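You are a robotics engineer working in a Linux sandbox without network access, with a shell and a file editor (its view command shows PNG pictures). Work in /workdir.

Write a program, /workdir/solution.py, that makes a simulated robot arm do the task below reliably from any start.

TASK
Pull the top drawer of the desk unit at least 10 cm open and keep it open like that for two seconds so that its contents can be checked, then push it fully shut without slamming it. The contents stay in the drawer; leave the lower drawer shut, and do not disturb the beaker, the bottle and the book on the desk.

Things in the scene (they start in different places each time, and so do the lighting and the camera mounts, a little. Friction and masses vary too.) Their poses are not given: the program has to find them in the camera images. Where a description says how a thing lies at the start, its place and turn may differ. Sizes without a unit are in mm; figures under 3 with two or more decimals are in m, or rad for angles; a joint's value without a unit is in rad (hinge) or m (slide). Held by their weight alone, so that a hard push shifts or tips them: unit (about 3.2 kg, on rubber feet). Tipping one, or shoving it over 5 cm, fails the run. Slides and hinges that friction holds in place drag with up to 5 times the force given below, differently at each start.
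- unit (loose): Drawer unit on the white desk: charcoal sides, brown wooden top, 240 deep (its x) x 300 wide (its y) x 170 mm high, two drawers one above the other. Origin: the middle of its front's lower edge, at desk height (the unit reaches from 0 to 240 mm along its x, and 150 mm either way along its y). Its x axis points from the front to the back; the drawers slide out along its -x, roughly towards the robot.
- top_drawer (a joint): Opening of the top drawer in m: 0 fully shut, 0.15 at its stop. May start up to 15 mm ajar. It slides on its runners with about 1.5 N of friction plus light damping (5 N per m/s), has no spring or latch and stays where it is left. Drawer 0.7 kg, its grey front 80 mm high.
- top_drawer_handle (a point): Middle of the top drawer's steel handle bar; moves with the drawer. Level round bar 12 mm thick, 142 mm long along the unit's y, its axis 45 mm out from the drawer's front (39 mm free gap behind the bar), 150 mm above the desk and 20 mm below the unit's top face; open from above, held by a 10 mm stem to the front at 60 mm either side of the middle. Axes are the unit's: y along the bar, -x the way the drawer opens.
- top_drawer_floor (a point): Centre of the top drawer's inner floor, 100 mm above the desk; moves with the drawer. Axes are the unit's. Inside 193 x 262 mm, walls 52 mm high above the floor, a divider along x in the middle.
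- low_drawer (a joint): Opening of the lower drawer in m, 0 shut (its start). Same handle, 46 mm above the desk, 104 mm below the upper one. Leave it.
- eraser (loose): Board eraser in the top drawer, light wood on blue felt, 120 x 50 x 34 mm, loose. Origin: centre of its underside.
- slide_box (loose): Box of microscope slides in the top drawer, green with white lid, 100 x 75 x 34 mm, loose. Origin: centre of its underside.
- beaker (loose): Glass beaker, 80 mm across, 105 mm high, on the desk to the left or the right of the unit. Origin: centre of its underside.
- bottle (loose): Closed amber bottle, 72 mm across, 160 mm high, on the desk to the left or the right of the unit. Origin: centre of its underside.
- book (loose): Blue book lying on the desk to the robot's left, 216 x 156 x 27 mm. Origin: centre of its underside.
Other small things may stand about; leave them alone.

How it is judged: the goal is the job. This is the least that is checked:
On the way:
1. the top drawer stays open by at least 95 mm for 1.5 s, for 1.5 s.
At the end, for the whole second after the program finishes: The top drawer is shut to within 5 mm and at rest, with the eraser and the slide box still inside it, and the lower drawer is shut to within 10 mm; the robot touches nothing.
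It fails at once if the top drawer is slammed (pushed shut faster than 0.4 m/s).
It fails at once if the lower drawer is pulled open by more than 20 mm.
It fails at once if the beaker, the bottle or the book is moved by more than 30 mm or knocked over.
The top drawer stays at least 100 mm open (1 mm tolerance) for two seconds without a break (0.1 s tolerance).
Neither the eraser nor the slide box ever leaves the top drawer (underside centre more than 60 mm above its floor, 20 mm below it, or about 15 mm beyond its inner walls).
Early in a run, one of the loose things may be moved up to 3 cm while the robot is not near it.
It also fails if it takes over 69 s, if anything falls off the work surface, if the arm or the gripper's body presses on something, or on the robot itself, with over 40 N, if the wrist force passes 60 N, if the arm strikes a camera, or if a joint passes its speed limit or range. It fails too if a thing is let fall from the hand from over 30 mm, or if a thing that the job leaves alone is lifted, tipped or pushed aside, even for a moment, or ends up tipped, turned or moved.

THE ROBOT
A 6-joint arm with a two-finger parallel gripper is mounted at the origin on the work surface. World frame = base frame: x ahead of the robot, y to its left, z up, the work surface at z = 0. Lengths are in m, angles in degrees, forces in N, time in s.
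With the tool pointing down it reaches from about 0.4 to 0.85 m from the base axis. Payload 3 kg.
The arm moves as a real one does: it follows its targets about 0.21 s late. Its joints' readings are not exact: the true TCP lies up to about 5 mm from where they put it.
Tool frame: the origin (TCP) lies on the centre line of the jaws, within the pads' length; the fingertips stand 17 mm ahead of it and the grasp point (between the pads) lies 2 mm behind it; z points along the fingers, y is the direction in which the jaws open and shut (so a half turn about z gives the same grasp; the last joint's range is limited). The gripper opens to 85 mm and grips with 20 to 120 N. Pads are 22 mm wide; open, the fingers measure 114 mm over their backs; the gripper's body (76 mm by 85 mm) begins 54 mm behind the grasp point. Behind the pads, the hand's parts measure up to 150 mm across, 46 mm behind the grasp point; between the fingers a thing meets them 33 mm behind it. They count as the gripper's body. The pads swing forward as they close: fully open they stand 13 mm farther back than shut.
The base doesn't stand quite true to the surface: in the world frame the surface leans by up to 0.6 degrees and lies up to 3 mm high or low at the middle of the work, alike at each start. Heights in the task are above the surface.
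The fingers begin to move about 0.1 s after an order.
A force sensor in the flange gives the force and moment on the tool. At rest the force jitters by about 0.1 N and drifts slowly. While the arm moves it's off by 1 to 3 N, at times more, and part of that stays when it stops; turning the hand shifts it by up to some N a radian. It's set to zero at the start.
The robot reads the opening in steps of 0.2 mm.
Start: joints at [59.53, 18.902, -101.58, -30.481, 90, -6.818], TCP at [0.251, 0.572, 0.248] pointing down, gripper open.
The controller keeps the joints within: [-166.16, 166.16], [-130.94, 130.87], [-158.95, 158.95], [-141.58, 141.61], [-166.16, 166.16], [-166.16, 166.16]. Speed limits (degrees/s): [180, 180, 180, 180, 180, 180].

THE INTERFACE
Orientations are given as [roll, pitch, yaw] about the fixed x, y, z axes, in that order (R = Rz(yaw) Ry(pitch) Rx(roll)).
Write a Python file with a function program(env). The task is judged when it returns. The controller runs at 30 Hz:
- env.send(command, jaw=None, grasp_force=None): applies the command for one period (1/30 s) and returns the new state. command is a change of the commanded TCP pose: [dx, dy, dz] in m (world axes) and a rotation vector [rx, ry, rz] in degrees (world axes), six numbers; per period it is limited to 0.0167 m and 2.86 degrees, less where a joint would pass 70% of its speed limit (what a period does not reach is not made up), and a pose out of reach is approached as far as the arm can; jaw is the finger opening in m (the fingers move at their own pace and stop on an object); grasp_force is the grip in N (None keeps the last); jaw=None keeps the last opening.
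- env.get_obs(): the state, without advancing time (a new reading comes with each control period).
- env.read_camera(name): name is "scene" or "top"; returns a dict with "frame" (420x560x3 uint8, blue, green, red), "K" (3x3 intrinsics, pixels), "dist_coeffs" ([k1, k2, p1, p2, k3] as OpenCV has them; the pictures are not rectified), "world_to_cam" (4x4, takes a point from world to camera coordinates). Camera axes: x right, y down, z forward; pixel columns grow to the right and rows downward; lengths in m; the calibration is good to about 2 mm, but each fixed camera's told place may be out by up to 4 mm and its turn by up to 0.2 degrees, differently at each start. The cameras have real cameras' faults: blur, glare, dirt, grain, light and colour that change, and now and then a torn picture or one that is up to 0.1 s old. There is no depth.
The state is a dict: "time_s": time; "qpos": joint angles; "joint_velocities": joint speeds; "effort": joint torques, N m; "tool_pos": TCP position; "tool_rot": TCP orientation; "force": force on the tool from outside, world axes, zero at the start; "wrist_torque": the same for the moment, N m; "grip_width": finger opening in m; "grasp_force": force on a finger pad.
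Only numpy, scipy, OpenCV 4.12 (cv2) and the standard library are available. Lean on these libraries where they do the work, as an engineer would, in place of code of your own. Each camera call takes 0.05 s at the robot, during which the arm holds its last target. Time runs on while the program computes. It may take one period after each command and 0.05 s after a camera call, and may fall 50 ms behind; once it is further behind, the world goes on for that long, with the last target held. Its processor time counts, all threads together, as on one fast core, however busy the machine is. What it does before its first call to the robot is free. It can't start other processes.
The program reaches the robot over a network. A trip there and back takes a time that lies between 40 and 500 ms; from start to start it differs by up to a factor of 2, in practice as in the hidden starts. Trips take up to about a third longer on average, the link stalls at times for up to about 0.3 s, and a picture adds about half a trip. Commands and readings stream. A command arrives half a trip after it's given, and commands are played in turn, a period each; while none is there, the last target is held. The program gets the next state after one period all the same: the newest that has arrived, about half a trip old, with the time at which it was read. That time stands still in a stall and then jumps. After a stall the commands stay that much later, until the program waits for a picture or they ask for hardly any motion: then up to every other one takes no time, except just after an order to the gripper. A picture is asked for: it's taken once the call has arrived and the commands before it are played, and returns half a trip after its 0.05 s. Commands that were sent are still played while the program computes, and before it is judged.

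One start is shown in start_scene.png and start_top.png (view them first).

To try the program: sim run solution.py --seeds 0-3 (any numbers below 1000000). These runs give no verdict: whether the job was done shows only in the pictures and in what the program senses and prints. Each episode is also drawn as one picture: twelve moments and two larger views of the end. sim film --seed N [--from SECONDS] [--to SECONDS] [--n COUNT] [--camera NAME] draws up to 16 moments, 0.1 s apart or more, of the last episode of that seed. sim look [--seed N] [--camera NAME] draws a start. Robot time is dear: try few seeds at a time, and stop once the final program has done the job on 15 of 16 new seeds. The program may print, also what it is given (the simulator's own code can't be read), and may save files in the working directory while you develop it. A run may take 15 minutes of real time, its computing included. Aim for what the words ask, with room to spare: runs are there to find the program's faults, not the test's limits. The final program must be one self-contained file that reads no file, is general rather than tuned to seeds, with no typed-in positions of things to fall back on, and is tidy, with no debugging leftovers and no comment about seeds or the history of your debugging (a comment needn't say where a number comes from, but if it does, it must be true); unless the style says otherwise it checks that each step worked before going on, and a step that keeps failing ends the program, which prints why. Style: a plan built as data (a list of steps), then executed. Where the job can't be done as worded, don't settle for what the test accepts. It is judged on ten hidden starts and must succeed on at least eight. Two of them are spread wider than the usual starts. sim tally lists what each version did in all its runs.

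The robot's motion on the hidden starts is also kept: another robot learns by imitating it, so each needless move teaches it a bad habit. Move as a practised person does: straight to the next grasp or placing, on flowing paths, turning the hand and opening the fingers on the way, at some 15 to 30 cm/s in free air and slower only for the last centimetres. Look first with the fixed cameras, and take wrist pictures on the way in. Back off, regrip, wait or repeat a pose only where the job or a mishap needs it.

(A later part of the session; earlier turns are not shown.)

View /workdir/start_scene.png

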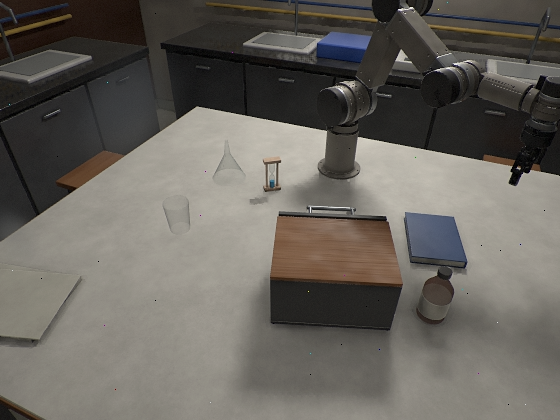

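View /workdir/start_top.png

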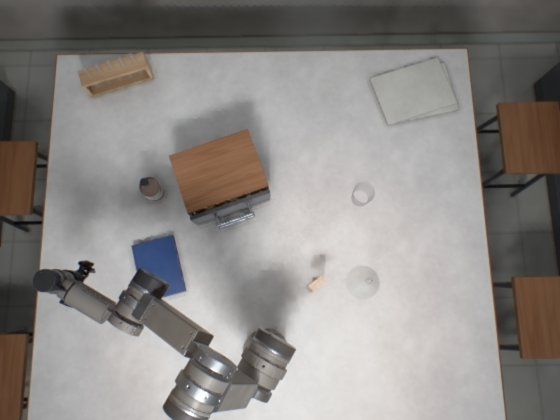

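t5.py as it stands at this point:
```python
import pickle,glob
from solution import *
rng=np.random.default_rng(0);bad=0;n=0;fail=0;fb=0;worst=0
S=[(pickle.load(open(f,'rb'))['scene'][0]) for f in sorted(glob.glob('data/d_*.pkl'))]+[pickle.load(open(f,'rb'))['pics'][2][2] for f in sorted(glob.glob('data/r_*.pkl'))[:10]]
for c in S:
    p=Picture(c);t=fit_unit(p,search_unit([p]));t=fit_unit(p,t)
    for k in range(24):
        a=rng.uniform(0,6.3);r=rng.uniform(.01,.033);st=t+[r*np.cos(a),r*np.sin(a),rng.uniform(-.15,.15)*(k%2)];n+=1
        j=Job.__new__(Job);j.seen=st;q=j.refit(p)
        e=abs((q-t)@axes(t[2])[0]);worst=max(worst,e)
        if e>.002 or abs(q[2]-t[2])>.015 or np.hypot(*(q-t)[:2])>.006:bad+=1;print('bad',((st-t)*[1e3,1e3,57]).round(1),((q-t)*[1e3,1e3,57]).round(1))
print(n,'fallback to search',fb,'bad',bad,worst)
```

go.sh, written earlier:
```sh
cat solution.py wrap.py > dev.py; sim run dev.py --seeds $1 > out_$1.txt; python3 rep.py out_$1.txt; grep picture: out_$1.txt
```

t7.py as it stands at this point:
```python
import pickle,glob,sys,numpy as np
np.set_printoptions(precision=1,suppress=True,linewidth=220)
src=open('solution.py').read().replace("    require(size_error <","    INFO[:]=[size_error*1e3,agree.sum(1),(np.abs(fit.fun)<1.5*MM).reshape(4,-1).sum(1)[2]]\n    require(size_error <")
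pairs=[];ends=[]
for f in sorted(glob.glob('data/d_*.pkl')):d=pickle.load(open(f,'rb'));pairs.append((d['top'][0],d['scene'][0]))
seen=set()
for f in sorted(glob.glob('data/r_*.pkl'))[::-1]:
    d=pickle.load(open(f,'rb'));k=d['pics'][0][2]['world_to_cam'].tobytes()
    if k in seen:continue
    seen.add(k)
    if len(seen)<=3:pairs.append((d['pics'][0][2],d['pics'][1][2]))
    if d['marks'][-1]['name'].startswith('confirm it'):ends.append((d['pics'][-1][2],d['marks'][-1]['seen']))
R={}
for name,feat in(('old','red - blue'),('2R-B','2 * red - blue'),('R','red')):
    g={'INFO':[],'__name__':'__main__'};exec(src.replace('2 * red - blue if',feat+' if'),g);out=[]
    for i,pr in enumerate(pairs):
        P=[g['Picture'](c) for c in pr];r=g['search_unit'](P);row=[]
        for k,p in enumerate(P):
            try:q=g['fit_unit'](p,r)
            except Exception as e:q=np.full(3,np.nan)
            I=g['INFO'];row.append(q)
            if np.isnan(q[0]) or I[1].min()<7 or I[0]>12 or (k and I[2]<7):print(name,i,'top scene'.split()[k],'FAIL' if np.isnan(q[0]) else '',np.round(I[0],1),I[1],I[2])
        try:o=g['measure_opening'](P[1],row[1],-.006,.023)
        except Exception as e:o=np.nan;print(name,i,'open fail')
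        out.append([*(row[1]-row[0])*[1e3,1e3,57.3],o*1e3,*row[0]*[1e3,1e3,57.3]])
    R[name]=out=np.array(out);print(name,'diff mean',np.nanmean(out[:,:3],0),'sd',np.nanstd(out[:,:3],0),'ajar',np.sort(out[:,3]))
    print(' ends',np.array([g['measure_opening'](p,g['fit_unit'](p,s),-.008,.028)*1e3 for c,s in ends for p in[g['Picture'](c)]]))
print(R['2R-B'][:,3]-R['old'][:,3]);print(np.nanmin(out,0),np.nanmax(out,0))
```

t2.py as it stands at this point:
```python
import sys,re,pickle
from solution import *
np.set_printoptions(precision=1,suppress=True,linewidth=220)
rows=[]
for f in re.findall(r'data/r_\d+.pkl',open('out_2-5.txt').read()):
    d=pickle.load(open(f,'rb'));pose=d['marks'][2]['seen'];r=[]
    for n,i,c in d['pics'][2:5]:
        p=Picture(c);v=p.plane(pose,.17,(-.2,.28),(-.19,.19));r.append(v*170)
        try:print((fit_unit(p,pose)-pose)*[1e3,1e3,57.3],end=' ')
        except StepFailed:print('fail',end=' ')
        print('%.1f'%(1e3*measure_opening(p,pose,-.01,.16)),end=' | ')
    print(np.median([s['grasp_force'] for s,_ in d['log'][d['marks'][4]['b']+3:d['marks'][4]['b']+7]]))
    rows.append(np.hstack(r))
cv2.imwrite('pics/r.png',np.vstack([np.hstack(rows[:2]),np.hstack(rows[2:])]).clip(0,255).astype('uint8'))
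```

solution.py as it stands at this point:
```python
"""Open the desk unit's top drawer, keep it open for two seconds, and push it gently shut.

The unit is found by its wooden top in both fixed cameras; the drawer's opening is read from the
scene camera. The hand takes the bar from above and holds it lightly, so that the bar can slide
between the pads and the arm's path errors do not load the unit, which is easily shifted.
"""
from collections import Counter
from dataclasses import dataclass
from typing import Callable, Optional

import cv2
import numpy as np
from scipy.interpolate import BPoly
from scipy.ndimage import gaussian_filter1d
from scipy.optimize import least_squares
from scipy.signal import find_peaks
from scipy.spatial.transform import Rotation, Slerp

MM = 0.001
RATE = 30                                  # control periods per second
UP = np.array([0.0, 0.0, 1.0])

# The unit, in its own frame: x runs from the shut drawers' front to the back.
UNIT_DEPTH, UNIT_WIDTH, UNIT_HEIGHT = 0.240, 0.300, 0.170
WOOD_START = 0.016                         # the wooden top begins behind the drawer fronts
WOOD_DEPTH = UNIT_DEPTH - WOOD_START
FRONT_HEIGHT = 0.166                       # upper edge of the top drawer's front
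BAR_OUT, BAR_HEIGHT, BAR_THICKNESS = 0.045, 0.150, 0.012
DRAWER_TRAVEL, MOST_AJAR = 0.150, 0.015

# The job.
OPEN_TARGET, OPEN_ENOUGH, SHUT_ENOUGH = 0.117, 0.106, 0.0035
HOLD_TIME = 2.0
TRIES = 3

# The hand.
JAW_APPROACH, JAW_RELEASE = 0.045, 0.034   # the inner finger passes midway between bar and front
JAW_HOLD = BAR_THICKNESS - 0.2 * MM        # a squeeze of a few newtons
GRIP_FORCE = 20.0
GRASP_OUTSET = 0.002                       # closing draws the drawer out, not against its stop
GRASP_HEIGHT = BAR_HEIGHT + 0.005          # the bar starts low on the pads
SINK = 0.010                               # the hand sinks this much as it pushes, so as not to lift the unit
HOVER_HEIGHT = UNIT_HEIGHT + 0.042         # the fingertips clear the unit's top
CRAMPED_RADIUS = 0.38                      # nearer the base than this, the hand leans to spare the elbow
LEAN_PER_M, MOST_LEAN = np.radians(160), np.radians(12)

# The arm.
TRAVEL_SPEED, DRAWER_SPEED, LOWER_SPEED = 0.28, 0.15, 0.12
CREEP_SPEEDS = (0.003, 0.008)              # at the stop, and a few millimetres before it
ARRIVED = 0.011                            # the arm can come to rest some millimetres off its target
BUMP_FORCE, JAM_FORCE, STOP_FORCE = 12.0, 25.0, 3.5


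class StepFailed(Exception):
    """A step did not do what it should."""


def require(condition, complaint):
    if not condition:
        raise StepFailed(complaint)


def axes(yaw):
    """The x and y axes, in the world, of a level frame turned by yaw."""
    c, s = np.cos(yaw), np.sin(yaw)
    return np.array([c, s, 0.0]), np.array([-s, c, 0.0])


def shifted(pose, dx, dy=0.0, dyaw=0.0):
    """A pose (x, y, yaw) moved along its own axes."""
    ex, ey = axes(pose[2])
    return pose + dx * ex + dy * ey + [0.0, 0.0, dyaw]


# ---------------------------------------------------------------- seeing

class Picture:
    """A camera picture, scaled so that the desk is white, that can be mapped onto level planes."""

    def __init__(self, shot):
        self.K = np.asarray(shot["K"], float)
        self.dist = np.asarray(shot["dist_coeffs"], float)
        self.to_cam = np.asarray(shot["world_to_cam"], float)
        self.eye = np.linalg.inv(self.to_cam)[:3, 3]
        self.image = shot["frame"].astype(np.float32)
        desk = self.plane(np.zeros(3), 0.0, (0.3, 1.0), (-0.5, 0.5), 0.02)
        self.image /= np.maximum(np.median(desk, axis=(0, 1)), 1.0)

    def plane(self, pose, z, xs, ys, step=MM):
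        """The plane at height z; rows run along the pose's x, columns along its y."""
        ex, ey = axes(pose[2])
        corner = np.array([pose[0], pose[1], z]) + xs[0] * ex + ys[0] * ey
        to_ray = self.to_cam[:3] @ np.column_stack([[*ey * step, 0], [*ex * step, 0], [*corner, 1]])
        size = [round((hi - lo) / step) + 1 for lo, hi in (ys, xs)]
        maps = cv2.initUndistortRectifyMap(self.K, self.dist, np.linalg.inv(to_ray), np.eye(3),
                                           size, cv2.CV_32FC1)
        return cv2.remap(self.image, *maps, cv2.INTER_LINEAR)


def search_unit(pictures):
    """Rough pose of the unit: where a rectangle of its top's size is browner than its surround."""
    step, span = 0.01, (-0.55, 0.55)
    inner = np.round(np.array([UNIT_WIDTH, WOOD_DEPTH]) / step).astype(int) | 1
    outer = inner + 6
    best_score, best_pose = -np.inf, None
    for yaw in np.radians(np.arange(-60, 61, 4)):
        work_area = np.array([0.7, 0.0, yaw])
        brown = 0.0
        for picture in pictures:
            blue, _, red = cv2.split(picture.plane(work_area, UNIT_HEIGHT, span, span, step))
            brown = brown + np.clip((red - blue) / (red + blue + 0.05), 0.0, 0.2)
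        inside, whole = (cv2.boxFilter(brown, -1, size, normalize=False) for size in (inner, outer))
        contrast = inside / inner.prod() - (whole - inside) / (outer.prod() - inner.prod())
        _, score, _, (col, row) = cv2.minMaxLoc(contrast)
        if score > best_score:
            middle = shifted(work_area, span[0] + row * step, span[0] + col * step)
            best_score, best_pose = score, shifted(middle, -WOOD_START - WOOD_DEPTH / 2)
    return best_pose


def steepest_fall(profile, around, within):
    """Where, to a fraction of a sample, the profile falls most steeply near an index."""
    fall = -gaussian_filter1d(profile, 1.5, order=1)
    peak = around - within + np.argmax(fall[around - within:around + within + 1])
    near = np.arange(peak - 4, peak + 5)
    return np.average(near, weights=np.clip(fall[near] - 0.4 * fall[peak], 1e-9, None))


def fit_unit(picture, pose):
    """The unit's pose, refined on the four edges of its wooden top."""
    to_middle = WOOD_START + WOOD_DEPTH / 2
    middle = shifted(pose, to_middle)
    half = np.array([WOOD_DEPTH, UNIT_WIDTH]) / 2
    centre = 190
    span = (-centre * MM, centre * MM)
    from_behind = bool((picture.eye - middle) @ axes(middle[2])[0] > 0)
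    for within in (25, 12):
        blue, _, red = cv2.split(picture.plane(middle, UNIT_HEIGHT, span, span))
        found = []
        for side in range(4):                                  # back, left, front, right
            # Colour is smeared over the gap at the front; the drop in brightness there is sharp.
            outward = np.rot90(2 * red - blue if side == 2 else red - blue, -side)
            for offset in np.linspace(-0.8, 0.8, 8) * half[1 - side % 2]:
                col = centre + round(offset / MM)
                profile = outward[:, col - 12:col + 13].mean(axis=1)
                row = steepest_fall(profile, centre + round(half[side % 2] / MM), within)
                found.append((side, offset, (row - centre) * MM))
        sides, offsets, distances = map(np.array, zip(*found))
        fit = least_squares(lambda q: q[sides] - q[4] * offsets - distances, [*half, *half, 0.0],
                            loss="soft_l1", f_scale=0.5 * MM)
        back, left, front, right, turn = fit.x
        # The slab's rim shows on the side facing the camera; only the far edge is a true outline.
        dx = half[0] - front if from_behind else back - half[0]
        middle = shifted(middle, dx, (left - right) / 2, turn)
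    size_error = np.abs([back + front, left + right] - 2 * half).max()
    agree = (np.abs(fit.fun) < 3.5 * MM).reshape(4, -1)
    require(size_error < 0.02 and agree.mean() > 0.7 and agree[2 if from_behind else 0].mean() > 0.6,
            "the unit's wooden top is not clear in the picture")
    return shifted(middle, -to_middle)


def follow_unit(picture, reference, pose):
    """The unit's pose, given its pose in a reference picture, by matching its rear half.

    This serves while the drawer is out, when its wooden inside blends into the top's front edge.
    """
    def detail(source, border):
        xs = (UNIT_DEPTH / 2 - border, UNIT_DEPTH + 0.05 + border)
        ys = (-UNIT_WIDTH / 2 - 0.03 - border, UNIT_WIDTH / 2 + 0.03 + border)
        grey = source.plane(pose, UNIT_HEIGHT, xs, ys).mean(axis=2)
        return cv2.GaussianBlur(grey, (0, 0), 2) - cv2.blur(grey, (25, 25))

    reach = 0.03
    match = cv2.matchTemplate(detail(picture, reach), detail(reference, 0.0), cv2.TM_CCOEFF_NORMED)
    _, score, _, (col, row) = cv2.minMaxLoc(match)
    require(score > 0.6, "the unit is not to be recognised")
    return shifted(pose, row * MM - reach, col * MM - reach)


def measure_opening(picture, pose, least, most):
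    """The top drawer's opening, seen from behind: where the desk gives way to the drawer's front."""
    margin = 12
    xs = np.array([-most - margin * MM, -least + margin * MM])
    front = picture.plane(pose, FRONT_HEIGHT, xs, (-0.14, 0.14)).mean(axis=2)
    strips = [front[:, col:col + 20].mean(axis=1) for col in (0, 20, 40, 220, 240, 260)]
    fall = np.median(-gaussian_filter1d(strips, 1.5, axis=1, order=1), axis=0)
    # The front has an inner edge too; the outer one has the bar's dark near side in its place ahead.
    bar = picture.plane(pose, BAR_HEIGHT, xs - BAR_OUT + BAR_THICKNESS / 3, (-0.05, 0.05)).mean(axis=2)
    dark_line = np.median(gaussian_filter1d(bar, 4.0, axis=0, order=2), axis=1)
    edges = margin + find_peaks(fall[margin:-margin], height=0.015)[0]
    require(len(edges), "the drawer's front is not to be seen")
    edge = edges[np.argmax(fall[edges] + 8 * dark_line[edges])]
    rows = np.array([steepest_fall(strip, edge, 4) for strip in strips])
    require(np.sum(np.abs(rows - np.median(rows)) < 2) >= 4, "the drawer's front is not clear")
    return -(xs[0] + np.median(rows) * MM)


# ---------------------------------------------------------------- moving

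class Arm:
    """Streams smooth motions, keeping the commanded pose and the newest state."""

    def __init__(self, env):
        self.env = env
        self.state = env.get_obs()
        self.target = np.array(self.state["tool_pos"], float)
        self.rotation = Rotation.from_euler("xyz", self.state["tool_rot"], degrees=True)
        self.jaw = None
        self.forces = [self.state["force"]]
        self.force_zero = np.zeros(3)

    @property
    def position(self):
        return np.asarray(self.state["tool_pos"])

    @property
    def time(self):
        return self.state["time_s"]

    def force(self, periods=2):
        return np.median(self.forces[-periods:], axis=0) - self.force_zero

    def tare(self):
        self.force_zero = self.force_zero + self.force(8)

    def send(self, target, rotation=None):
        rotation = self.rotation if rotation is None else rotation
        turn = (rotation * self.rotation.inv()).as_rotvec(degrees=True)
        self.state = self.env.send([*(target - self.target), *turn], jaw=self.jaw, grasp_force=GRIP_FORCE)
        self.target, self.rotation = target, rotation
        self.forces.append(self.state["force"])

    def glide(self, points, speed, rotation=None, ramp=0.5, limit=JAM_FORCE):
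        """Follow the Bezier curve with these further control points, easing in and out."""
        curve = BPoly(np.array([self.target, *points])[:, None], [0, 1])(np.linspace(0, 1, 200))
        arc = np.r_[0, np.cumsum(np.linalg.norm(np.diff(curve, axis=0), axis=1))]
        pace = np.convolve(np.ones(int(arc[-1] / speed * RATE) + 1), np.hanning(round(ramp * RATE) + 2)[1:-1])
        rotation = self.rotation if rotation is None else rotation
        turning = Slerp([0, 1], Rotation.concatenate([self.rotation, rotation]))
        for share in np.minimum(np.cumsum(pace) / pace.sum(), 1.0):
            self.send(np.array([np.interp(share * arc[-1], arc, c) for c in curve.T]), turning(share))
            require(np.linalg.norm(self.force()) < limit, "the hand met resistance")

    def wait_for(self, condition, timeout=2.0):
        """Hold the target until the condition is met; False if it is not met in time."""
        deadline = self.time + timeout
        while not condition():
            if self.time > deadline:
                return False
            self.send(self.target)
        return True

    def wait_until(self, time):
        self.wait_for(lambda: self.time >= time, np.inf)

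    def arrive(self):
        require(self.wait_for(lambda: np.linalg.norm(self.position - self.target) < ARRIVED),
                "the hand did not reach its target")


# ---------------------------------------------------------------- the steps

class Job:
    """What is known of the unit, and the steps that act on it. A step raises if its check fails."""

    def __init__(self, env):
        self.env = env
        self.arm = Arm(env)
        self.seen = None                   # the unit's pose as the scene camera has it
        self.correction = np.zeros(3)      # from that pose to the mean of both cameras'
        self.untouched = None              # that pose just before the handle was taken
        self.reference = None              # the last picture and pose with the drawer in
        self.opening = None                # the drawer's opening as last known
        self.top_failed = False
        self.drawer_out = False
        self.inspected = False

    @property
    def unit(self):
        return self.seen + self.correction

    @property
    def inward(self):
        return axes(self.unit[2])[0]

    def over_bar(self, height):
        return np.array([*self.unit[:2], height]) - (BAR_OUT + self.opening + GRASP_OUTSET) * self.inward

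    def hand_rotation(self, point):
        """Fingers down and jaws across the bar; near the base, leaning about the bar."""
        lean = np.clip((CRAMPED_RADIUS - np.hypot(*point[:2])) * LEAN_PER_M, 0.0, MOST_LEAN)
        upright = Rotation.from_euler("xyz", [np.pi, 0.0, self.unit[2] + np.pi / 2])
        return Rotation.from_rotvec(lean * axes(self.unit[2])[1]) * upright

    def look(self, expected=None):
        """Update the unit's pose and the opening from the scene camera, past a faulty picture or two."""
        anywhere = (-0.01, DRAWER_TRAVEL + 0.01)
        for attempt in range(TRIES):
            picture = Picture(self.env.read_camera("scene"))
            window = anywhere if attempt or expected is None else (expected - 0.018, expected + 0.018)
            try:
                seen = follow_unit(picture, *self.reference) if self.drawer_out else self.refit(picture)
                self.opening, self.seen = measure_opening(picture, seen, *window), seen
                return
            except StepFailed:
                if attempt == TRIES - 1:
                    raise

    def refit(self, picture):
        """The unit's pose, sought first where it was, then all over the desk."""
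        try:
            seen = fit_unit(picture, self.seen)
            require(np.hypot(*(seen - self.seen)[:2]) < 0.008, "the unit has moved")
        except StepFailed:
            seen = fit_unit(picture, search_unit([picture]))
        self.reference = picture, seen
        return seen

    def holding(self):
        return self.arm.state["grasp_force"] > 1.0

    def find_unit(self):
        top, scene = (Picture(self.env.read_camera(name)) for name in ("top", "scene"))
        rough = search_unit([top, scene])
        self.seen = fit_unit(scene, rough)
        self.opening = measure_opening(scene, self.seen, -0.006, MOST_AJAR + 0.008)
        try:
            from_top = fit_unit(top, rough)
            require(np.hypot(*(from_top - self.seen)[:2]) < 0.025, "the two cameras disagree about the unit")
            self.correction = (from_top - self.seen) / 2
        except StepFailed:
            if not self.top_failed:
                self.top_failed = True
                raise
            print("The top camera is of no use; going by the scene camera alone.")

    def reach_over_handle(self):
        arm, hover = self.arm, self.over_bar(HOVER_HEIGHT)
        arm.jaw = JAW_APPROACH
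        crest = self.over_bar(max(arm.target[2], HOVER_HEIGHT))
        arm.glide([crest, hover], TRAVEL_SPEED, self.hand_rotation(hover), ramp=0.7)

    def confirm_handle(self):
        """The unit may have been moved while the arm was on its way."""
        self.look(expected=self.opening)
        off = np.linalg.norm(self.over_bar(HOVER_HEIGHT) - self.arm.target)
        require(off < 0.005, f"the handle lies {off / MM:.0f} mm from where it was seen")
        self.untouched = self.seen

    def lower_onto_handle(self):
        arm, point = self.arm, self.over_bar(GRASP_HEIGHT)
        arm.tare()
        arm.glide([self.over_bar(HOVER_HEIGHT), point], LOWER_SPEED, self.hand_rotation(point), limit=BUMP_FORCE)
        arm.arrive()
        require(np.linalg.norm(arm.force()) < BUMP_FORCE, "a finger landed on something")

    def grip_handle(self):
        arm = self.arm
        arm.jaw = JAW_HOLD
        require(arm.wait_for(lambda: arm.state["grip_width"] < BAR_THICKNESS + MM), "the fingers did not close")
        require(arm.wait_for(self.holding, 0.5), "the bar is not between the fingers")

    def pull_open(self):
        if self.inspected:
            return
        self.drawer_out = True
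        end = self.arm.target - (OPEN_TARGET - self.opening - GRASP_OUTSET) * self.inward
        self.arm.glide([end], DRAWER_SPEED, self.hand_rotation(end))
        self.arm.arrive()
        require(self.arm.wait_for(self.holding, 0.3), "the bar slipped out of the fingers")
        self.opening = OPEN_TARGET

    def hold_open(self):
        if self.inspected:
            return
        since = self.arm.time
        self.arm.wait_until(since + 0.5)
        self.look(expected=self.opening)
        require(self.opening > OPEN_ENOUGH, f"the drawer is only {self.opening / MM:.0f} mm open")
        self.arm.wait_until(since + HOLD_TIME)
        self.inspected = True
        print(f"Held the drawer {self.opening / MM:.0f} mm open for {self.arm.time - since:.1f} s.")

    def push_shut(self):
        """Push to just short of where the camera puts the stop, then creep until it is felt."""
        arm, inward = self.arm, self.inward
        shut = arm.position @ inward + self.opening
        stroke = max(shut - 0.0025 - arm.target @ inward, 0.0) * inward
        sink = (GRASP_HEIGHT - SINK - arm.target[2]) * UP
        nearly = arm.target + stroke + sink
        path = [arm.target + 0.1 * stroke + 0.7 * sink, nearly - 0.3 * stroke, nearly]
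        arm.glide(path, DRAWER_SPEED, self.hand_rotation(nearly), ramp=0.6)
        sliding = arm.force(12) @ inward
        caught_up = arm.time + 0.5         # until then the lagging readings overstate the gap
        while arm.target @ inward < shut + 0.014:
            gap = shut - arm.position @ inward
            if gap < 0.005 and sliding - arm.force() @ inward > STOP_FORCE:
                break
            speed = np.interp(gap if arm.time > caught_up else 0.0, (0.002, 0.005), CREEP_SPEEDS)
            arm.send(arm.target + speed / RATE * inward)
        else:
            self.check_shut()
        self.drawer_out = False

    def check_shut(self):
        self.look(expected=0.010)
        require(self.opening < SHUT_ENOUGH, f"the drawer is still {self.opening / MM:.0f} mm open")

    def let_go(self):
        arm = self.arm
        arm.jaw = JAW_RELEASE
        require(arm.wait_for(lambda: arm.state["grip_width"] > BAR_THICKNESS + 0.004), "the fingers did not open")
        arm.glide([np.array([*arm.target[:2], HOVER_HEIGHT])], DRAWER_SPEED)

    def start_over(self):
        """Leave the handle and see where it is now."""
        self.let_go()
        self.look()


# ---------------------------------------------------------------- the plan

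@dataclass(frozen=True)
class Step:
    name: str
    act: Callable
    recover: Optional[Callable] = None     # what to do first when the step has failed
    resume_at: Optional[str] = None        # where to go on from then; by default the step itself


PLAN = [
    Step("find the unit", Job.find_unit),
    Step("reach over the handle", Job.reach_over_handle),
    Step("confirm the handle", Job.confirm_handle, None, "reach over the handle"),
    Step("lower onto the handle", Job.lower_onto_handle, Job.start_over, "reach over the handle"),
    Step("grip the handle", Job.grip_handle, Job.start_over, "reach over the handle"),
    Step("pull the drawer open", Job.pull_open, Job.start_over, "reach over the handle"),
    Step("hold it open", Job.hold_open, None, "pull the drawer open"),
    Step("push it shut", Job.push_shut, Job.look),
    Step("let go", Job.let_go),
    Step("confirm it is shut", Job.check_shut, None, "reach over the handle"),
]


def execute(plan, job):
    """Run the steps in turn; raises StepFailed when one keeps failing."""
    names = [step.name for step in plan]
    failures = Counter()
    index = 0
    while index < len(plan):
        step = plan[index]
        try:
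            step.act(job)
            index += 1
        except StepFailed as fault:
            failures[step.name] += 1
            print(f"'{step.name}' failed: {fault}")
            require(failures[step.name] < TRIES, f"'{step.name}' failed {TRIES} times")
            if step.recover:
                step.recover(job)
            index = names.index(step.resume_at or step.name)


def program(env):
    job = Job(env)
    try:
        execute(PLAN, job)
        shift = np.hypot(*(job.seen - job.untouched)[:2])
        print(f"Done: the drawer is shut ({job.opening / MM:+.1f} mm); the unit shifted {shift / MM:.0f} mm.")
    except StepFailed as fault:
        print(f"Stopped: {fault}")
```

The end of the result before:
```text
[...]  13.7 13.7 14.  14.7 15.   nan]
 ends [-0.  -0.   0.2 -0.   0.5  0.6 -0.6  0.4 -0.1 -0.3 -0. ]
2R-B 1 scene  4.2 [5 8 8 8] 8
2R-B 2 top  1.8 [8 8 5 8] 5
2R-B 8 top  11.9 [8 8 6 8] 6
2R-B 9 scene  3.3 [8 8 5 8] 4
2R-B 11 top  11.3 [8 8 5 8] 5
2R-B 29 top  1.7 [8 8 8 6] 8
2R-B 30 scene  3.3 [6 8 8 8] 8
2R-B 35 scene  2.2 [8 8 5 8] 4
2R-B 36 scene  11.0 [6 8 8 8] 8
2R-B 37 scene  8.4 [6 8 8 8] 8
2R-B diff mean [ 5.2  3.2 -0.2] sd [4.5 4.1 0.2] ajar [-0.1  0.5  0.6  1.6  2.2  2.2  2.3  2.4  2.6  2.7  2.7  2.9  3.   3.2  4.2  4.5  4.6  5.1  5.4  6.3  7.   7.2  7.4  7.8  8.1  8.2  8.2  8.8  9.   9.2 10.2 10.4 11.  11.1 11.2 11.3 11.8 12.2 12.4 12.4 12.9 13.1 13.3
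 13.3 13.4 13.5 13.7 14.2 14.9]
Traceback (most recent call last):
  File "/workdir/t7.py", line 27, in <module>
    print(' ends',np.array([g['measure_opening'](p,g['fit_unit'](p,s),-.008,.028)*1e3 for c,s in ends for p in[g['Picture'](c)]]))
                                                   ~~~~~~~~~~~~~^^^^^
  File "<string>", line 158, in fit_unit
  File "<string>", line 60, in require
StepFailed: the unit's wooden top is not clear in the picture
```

```bash
cd /workdir; python3 - <<'E'
s=open('solution.py').read()
def rep(a,b):
    global s
    assert s.count(a)==1,a
    s=s.replace(a,b)
rep('''def steepest_fall(profile, around, within):
    """Where, to a fraction of a sample, the profile falls most steeply near an index."""
    fall = -gaussian_filter1d(profile, 1.5, order=1)
''','''def steepest_fall(profiles, around, within):
    """Where, to a fraction of a sample, any of the profiles falls most steeply near an index."""
    fall = np.max(-gaussian_filter1d(profiles, 1.5, order=1), axis=0)
''')
rep('''        blue, _, red = cv2.split(picture.plane(middle, UNIT_HEIGHT, span, span))
''','''        blue, green, red = cv2.split(picture.plane(middle, UNIT_HEIGHT, span, span))
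''')
rep('''            # Colour is smeared over the gap at the front; the drop in brightness there is sharp.
            outward = np.rot90(2 * red - blue if side == 2 else red - blue, -side)
''','''            # Colour can smear over the gap of a drawer that is ajar; brightness drops sharply there.
            cues = [red - blue, green] if side == 2 else [red - blue]
            outward = np.rot90(cues, -side, axes=(1, 2))
''')
rep('''                profile = outward[:, col - 12:col + 13].mean(axis=1)
                row = steepest_fall(profile, centre''','''                profiles = outward[:, :, col - 12:col + 13].mean(axis=2)
                row = steepest_fall(profiles, centre''')
rep('steepest_fall(strip, edge, 4)','steepest_fall([strip], edge, 4)')
open('solution.py','w').write(s)
s=open('t7.py').read()
s=s.replace("(('old','red - blue'),('2R-B','2 * red - blue'),('R','red'))","(('old','0*green'),('2R-B','green'),('1.5G','1.5*green'))").replace("'2 * red - blue if',feat+' if'","'blue, green] if','blue, '+feat+'] if'").replace("if np.isnan(q[0]) or","if name!='old' and (np.isnan(q[0]) or").replace("I[2]<7):","I[2]<7)):")
s=s.replace("    print(' ends',","    print([(g['fit_unit'](g['Picture'](c),s) is None,g['INFO'][2])[1].item() for c,s in ends])\n    print(' ends',")
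open('t7.py','w').write(s)
E
python3 t7.py
```

```text
old 48 open fail
old diff mean [ 4.4  3.  -0.2] sd [4.9 4.  0.2] ajar [-0.3  0.1  0.9  0.9  1.3  1.8  1.8  1.9  2.   2.   2.4  2.5  2.7  2.7  2.9  3.   3.1  3.3  3.5  3.6  4.2  5.   5.4  5.5  6.2  7.5  7.6  7.7  7.8  8.7  8.9  9.6 10.3 10.4 10.9 11.1 11.2 11.9 12.1 12.4 13.1 13.2 13.5
 13.7 13.7 14.  14.7 15.   nan]
[8, 8, 8, 8, 8, 8, 8, 8, 8, 8, 8]
 ends [-0.  -0.   0.2 -0.   0.5  0.6 -0.6  0.4 -0.1 -0.3 -0. ]
2R-B 1 scene  4.2 [5 8 8 8] 8
2R-B 2 top  1.8 [8 8 6 8] 6
2R-B 8 top  11.8 [8 8 6 8] 6
2R-B 9 scene FAIL 14.1 [8 8 0 8] 0
2R-B 9 open fail
2R-B 11 top  11.7 [8 8 5 8] 5
2R-B 29 top  1.4 [8 8 8 6] 8
2R-B 30 scene FAIL 14.0 [8 8 0 8] 0
2R-B 30 open fail
2R-B 35 scene FAIL 14.0 [8 8 0 8] 0
2R-B 35 open fail
2R-B 36 scene  10.9 [6 8 8 8] 8
2R-B 37 scene  8.5 [6 8 8 8] 8
2R-B diff mean [ 4.9  3.3 -0.2] sd [4.5 4.2 0.2] ajar [ 0.1  0.8  0.9  1.8  2.   2.   2.1  2.3  2.5  3.1  3.3  3.6  4.   4.6  5.1  5.4  5.8  6.8  7.1  7.3  7.3  7.5  8.   8.2  8.8  8.9  9.  10.2 10.3 10.9 11.1 11.2 11.3 11.8 12.2 12.2 12.4 12.9 13.1 13.3 13.3 13.4 13.5
 13.7 14.1 14.9  nan  nan  nan]
Traceback (most recent call last):
  File "/workdir/t7.py", line 27, in <module>
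    print([(g['fit_unit'](g['Picture'](c),s) is None,g['INFO'][2])[1].item() for c,s in ends])
            ~~~~~~~~~~~~~^^^^^^^^^^^^^^^^^^^
  File "<string>", line 159, in fit_unit
  File "<string>", line 60, in require
StepFailed: the unit's wooden top is not clear in the picture
```

```bash
cd /workdir; cat > t8.py <<'E'
import pickle,glob,numpy as np,cv2
exec(open('t7.py').read().split("R={}")[0])
g={'INFO':[],'__name__':'__main__'};exec(src.replace('blue, green] if','blue, 0*green] if').replace('require(size_error <','(size_error <'),g)
tiles=[]
cs=[pairs[i][1] for i in (9,30,35,48,25,26,21,3)]+[c for c,s in ends[:4]]
for c in cs:
    p=g['Picture'](c);q=g['fit_unit'](p,g['search_unit']([p]))
    v=p.plane(q,.17,(-.03,.26),(-.13,.13));pr=v.mean(1)
    t=np.full((400,760,3),255,'uint8')
    im=(p.plane(q,.17,(-.03,.049),(-.17,.17))*150).clip(0,255).astype('uint8');t[:160,:682]=cv2.resize(im,(682,160))
    idx=np.r_[0:80,246:291]
    for x in range(6,125,10):cv2.line(t,(6*x,160),(6*x,400),(200,200,200) if x!=46 else (0,0,0))
    for y,col in((pr[idx,1],(0,160,0)),(pr[idx,2]-pr[idx,0],(0,0,255))):cv2.polylines(t,[np.c_[np.arange(len(y))*6,370-y*160].astype('int32')],False,col,2)
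    tiles.append(t)
cv2.imwrite('pics/r.png',np.vstack([np.hstack(tiles[i:i+3]) for i in range(0,12,3)]))
E
python3 t8.py
```

View /workdir/pics/r.png

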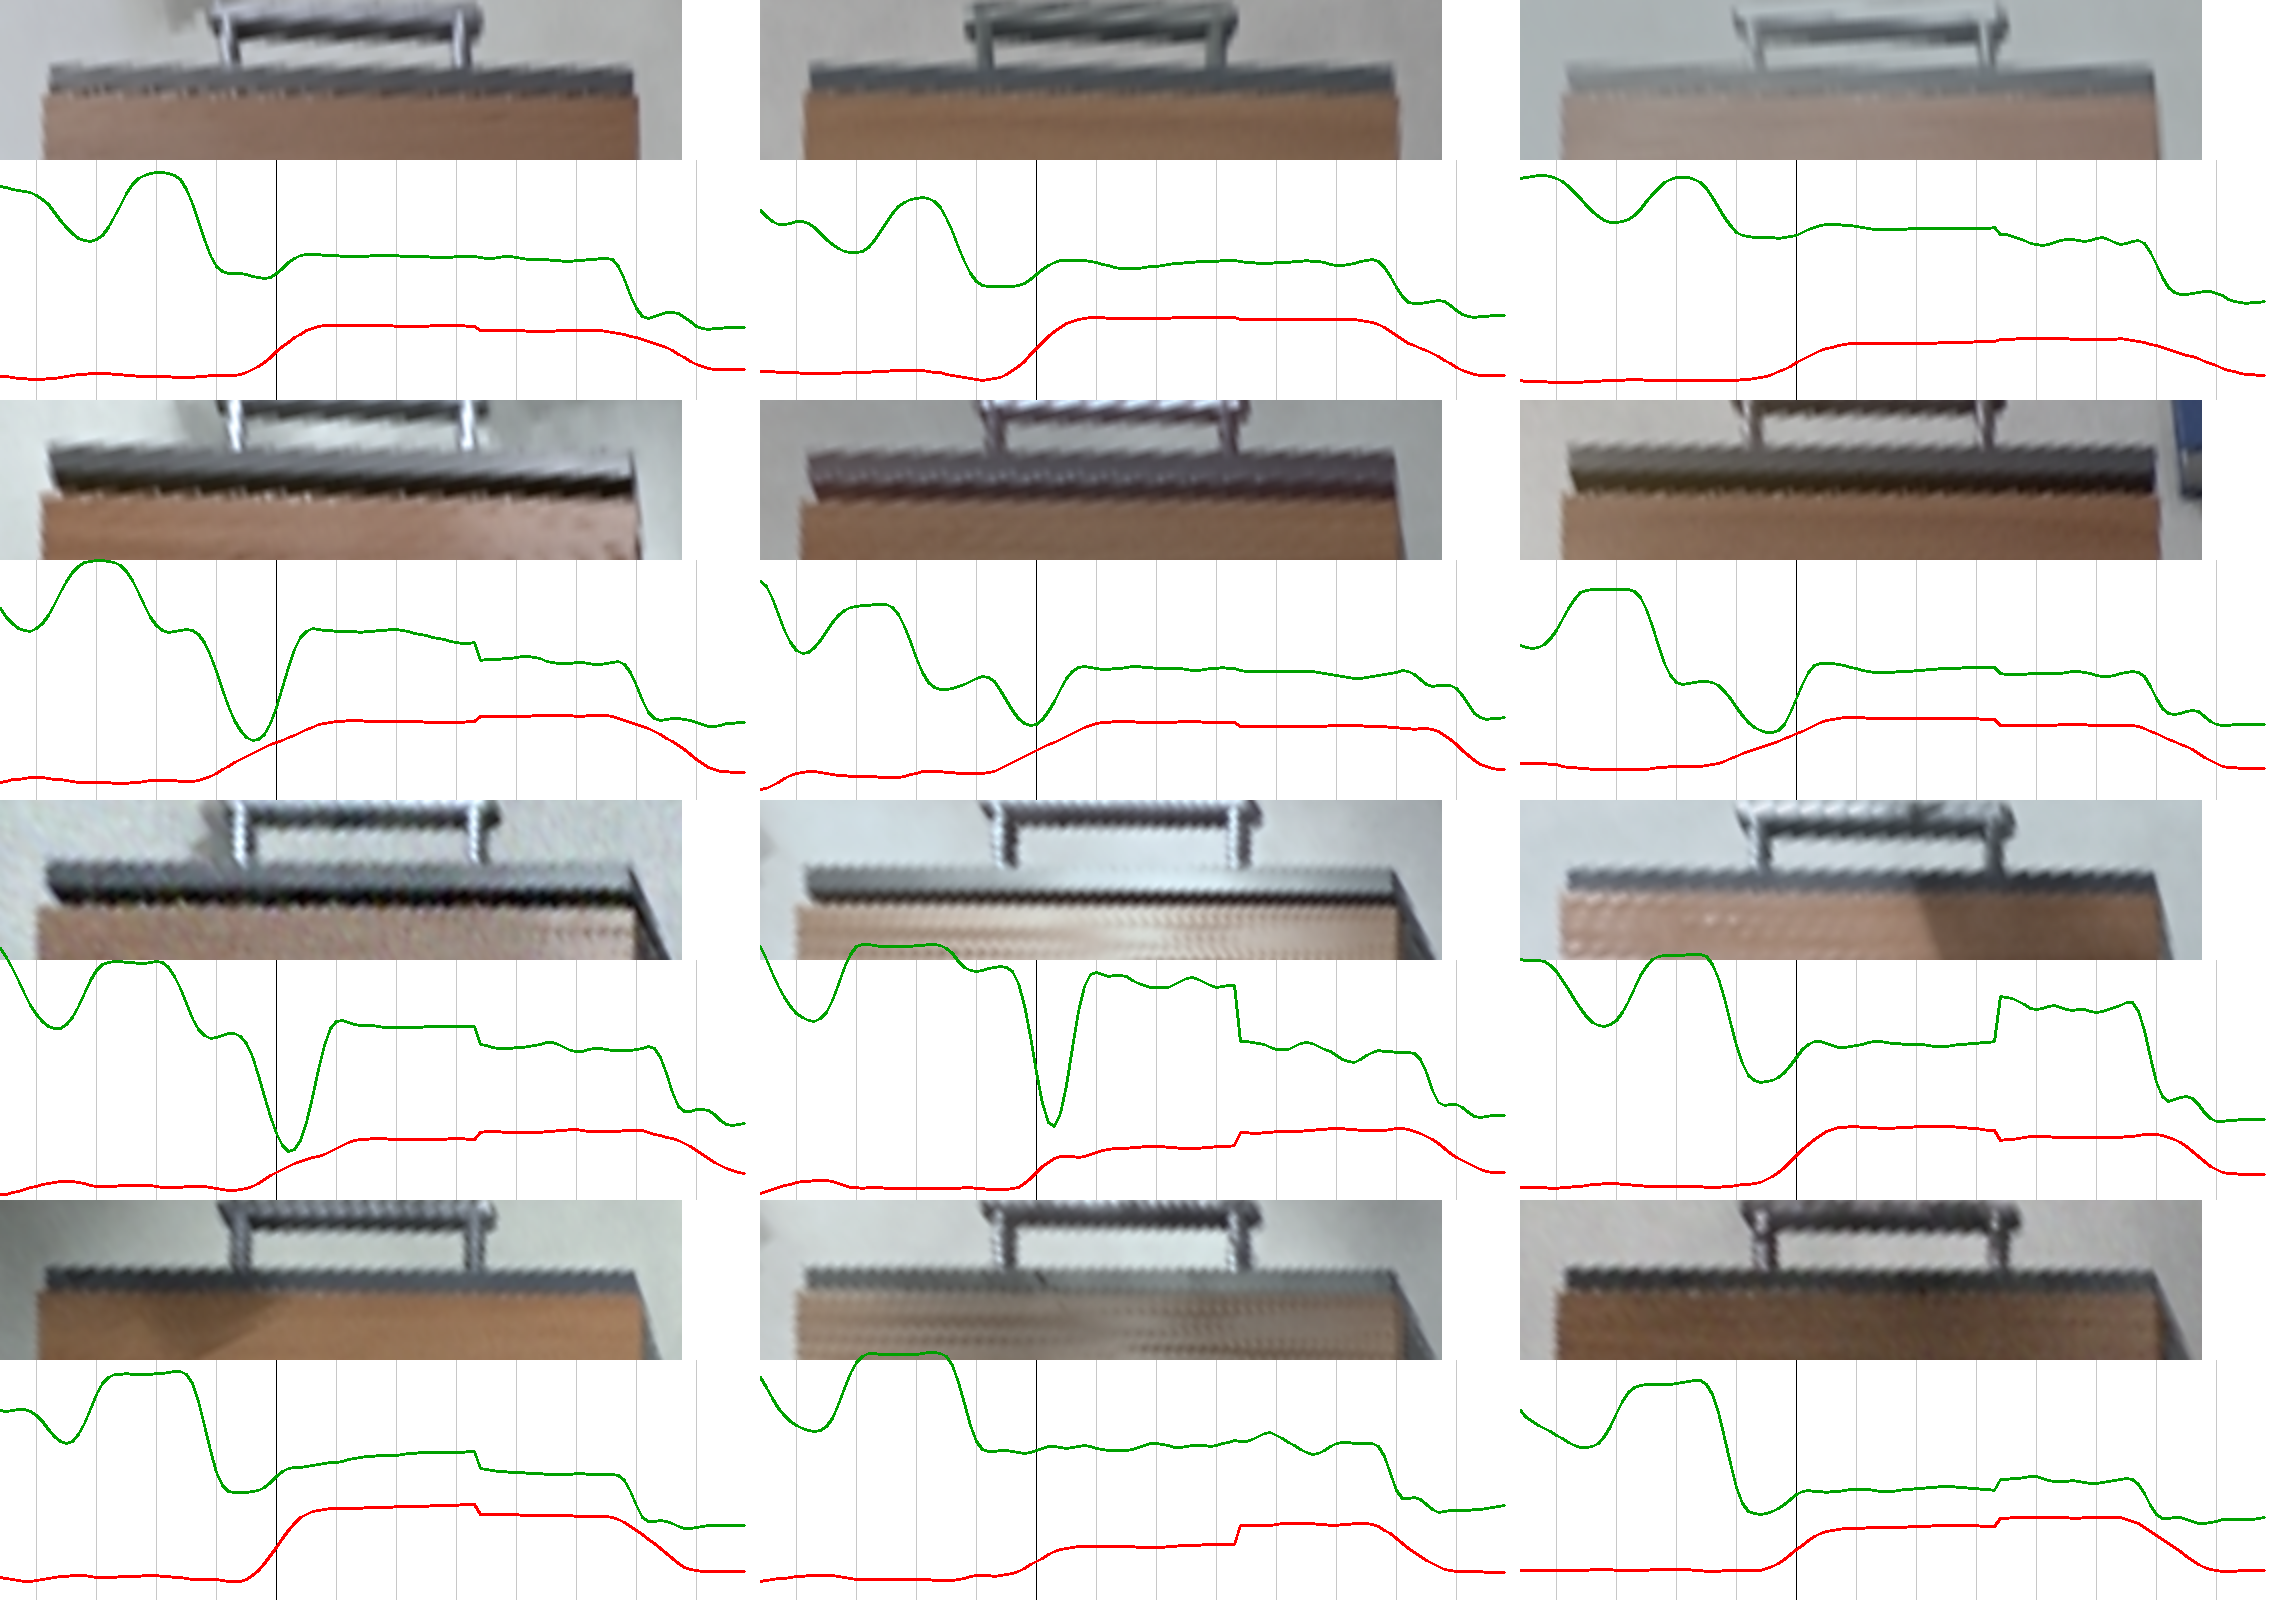

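```bash
cd /workdir; python3 - <<'E'
s=open('solution.py').read()
def rep(a,b):
    global s
    assert s.count(a)==1,a
    s=s.replace(a,b)
rep("for within in (25, 12):","for within, fine in ((25, False), (11, True)):")
rep("if side == 2 else","if fine and side == 2 else")
open('solution.py','w').write(s)
s=open('t7.py').read().replace("(('old','0*green'),('2R-B','green'),('1.5G','1.5*green'))","(('old','0*green'),('2R-B','green'))")
open('t7.py','w').write(s)
E
python3 t7.py; cat > t9.py <<'E'
exec(open('t7.py').read().split("R={}")[0])
from solution import *
def stats(p,pose,exp,w):
    o=measure_opening(p,pose,exp-w,exp+w)
    xs=np.array([-exp-w-.012,-exp+w+.012])
    bar=p.plane(pose,BAR_HEIGHT,xs-BAR_OUT+.004,(-.05,.05)).mean(2);dl=np.median(gaussian_filter1d(bar,4.,axis=0,order=2),1)
    fr=p.plane(pose,FRONT_HEIGHT,xs,(-.14,.14)).mean(2);st=[fr[:,c:c+20].mean(1) for c in (0,20,40,220,240,260)]
    fall=np.median(-gaussian_filter1d(st,1.5,axis=1,order=1),0);e=round((-o-xs[0])*1e3);k=12+np.argmax(dl[12:-12])
    return o*1e3,k-(-o-xs[0])*1e3,dl[k]*1e3,fall[e]*1e3,dl[e]*1e3,dl[min(e+12,len(dl)-1)]*1e3,fall[e+8:e+16].max()*1e3
A=[]
for t,s in pairs:
    p=Picture(s);q=fit_unit(p,search_unit([Picture(t),p]));A.append(stats(p,q,.0085,.0145))
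A=np.array(A);print(A[np.argsort(A[:,3])][:8],'\n',A.min(0),A.max(0),A.mean(0))
A=[];seen=set()
for f in sorted(glob.glob('data/r_*.pkl'))[::-1]:
    d=pickle.load(open(f,'rb'));k=d['pics'][0][2]['world_to_cam'].tobytes()
    if k in seen or len(d['marks'])<7:continue
    seen.add(k);ref=Picture(d['pics'][2][2]);q=fit_unit(ref,d['marks'][2]['seen']);p=Picture(d['pics'][3][2]);A.append(stats(p,follow_unit(p,ref,q),.117,.018))
print(np.array(A))
E
python3 t9.py
```

```text
old 48 open fail
old diff mean [ 4.4  3.  -0.2] sd [4.9 4.  0.2] ajar [-0.3  0.1  0.9  0.9  1.3  1.8  1.8  1.9  2.   2.   2.4  2.5  2.7  2.7  2.9  3.   3.1  3.3  3.5  3.6  4.   5.   5.4  5.5  6.2  7.5  7.6  7.7  7.8  8.7  8.9  9.6 10.3 10.4 10.9 11.1 11.2 11.9 12.1 12.4 13.1 13.2 13.5
 13.7 13.7 14.  14.7 15.   nan]
[8, 8, 8, 8, 8, 8, 8, 8, 8, 8, 8]
 ends [-0.  -0.   0.2 -0.   0.5  0.6 -0.6  0.4 -0.1 -0.3 -0. ]
2R-B 1 scene  4.2 [5 8 8 8] 8
2R-B 2 top  1.8 [8 8 6 8] 6
2R-B 8 top  10.8 [8 8 5 8] 5
2R-B 11 top  11.0 [8 8 5 8] 5
2R-B 19 scene  2.8 [6 8 8 8] 8
2R-B 29 top  1.4 [8 8 8 6] 8
2R-B 30 scene  3.3 [6 8 8 8] 8
2R-B 35 scene  10.5 [6 8 8 8] 8
2R-B 36 scene  9.6 [6 8 8 8] 8
2R-B 37 scene  8.6 [6 8 8 8] 8
2R-B diff mean [ 5.2  3.2 -0.2] sd [4.5 4.1 0.2] ajar [ 0.1  0.9  0.9  1.8  1.9  2.   2.2  2.2  2.5  2.5  2.7  2.8  3.1  3.3  3.6  4.   4.6  5.1  5.5  5.8  6.8  7.   7.3  7.4  7.5  8.   8.2  8.8  8.9  9.  10.2 10.3 10.9 11.1 11.2 11.3 11.8 12.2 12.2 12.4 12.9 13.1 13.2
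 13.3 13.4 13.5 13.7 14.1 15. ]
[8, 8, 7, 8, 8, 7, 8, 8, 8, 8, 8]
 ends [-0.2 -0.   0.  -0.3  0.5  0.5 -0.6  0.4 -0.1 -0.3 -0. ]
[ 1.4 -0.2 -0.3  6.  -0.8  1.2 -0.4  0.1 -0.7  0.1  1.1 -0.6 -0.7 -0.1  0.  -0.1  1.6  0.6  3.8  5.7  0.1  6.3 -0.   0.9 -0.   3.7  0.   0.4  0.   0.   0.   0.   0.   0.   0.   0.1  1.1  1.4  0.2 -0.3 -0.1  0.   0.3
  0.   0.   0.3 -0.2  0.   nan]
[  -6.8   -6.1   -0.6    0.1  505.9 -210.5  -19.7] [ 14.6  10.9   0.2  15.  637.5 203.8  19.7]
[[  5.5  -0.5  13.7  26.3  12.8  -3.6  73.5]
 [  2.8   0.8  13.3  54.4  13.2 -10.2   2.5]
 [ 13.1   0.1  21.9  56.3  21.9 -14.  105.1]
 [  8.2   1.2  13.3  59.   13.   -9.3  53.7]
 [  2.2   0.2  13.1  68.6  13.1  -3.6  21.1]
 [  7.3  -0.7  25.1  70.6  24.8  -7.7 119.2]
 [  8.8  -0.2  22.5  76.2  22.5 -12.9  82.6]
 [ 13.7  -0.3  10.5  77.7  10.5  -5.   29.5]] 
 [  0.1  -1.    4.9  26.3   4.2 -16.9  -9.6] [ 15.    2.3  25.9 119.8  25.2  -2.6 146. ] [ 7.6  0.9 16.3 90.1 15.  -8.8 41. ]
[[119.1   1.1  15.8 120.1  15.7 -12.5  30.8]
 [123.3   1.3  12.8  91.9  12.5 -11.4  37.4]
 [125.4  -0.6   7.9  75.9   7.3  -7.   42.7]
 [119.3  -0.7   4.1  88.9   3.6  -3.9  31.6]
 [120.7   1.7   8.8  45.6   7.2 -13.6  12.8]
 [116.8   0.8  15.7  77.3  14.9 -18.5  50.1]
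 [121.5   0.5   6.6 107.    6.6  -2.2  32.5]
 [117.9   1.9  14.4 104.6  12.2 -19.5  28.2]
 [124.6   1.6   8.8  85.6   5.6  -6.9  15.6]
 [116.8  -0.2   9.3  94.5   9.3 -10.   29.1]
 [122.7   0.7  11.1 130.9  10.8 -11.2  27.7]]
```

```bash
cd /workdir; python3 - <<'E'
s=open('solution.py').read()
a=s.index("    # The front has an inner edge too");b=s.index("# ---------------------------------------------------------------- moving")
s=s[:a]+'''    # The bar's dark near side tells the front's outer edge from its inner one, and stands in under glare.
    bar = picture.plane(pose, BAR_HEIGHT, xs - BAR_OUT + BAR_THICKNESS / 3, (-0.05, 0.05)).mean(axis=2)
    dark_line = np.median(gaussian_filter1d(bar, 4.0, axis=0, order=2), axis=1)
    edge = margin + np.argmax((fall + 8 * dark_line)[margin:-margin])
    rows = np.array([steepest_fall([strip], edge, 4) for strip in strips])
    if fall[edge] > 0.015 and np.sum(np.abs(rows - np.median(rows)) < 2) >= 4:
        edge = np.median(rows)
    else:
        require(dark_line[edge] > 0.004, "neither the drawer's front nor its handle is clear in the picture")
    return -(xs[0] + edge * MM)


'''+s[b:]
s=s.replace("from scipy.signal import find_peaks\n","")
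open('solution.py','w').write(s)
E
python3 t9.py | tail -13 | cut -c1-120; python3 t5.py;  bash go.sh 4,101,107
```

```text
 [ 13.7  -0.3  10.5  77.7  10.5  -5.   29.5]] 
 [  0.1  -1.    4.9  26.3   4.2 -16.9  -9.6] [ 15.    2.3  25.9 119.8  25.2  -2.6 146. ] [ 7.6  0.9 16.3 90.1 15.  -8.8 
[[119.1   1.1  15.8 120.1  15.7 -12.5  30.8]
 [123.3   1.3  12.8  91.9  12.5 -11.4  37.4]
 [125.4  -0.6   7.9  75.9   7.3  -7.   42.7]
 [119.3  -0.7   4.1  88.9   3.6  -3.9  31.6]
 [120.7   1.7   8.8  45.6   7.2 -13.6  12.8]
 [116.8   0.8  15.7  77.3  14.9 -18.5  50.1]
 [121.5   0.5   6.6 107.    6.6  -2.2  32.5]
 [117.9   1.9  14.4 104.6  12.2 -19.5  28.2]
 [124.6   1.6   8.8  85.6   5.6  -6.9  15.6]
 [116.8  -0.2   9.3  94.5   9.3 -10.   29.1]
 [122.7   0.7  11.1 130.9  10.8 -11.2  27.7]]
seed 4: ran (15.37 s) {'wrist_N': 25.13, 'joint_speed': 0.19} ['Done']
   unit [597.9 107.6 -17. ] moved [ 0.2  0.3] ajar 7.2 open 123.9 end 0.0 | xerr fused 6.8 scene 5.4 top 8.2 graspErr 6.9 holdshift [ 0.  0.] travel-open -0.9 shift [ 1.3  0.2]
   F lower [ 1.3  1.2  1.4] pull [ 8.4  5.4  6.2] hold [ 6.5  3.3 -0.2] push [ 20.8   6.3  18.2] z 144.7..156.3 t>100 3.04 vpush 145 q3 -138 times [  0.7   3.3   3.3   5.1   5.8   7.2   9.2  12.1  13.5  13.5]
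seed 101: ran (14.75 s) {'wrist_N': 33.28, 'joint_speed': 0.25} ['Done']
   unit [597.2 -23.3   3.7] moved [ 0.1 -0.1] ajar 11.7 open 118.9 end -0.1 | xerr fused 1.7 scene -0.5 top 3.9 graspErr 1.9 holdshift [ 0.  0.] travel-open -0.4 shift [ 0.6  0.1]
   F lower [ 1.4  1.5  1.4] pull [ 7.2  2.5  8. ] hold [ 3.5  1.  -6.2] push [ 25.4   6.3  21.4] z 149.2..156.0 t>100 3.09 vpush 146 q3 -143 times [  0.6   3.6   3.6   5.1   5.6   6.9   9.1  11.7  13.   13. ]
seed 107: ran (14.87 s) {'wrist_N': 24.84, 'joint_speed': 0.27} ['Done']
   unit [553.5 -19.9   9.3] moved [ 0.1 -0. ] ajar 13.1 open 117.0 end 0.5 | xerr fused -0.0 scene -4.2 top 4.2 graspErr -0.0 holdshift [ 0.  0.] travel-open -0.2 shift [ 1.2 -0.1]
   F lower [ 1.   0.5  1.3] pull [ 4.8  2.4  6.1] hold [ 2.4  0.8 -5.2] push [ 20.7   6.2  17.2] z 145.6..156.2 t>100 2.88 vpush 148 q3 -150 times [  0.6   3.6   3.6   5.3   5.9   7.2   9.2  11.8  13.1  13.1]
seed 4 drawn, picture: /workdir/pics/film_82_4.png
seed 101 drawn, picture: /workdir/pics/film_82_101.png
seed 107 drawn, picture: /workdir/pics/film_82_107.png
Traceback (most recent call last):
  File "/workdir/t5.py", line 6, in <module>
    p=Picture(c);t=fit_unit(p,search_unit([p]));t=fit_unit(p,t)
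                   ~~~~~~~~^^^^^^^^^^^^^^^^^^^^
  File "/workdir/solution.py", line 157, in fit_unit
    require(size_error < 0.02 and agree.mean() > 0.7 and agree[2 if from_behind else 0].mean() > 0.6,
    ~~~~~~~^^^^^^^^^^^^^^^^^^^^^^^^^^^^^^^^^^^^^^^^^^^^^^^^^^^^^^^^^^^^^^^^^^^^^^^^^^^^^^^^^^^^^^^^^^
  File "/workdir/solution.py", line 59, in require
    raise StepFailed(complaint)
solution.StepFailed: the unit's wooden top is not clear in the picture
```

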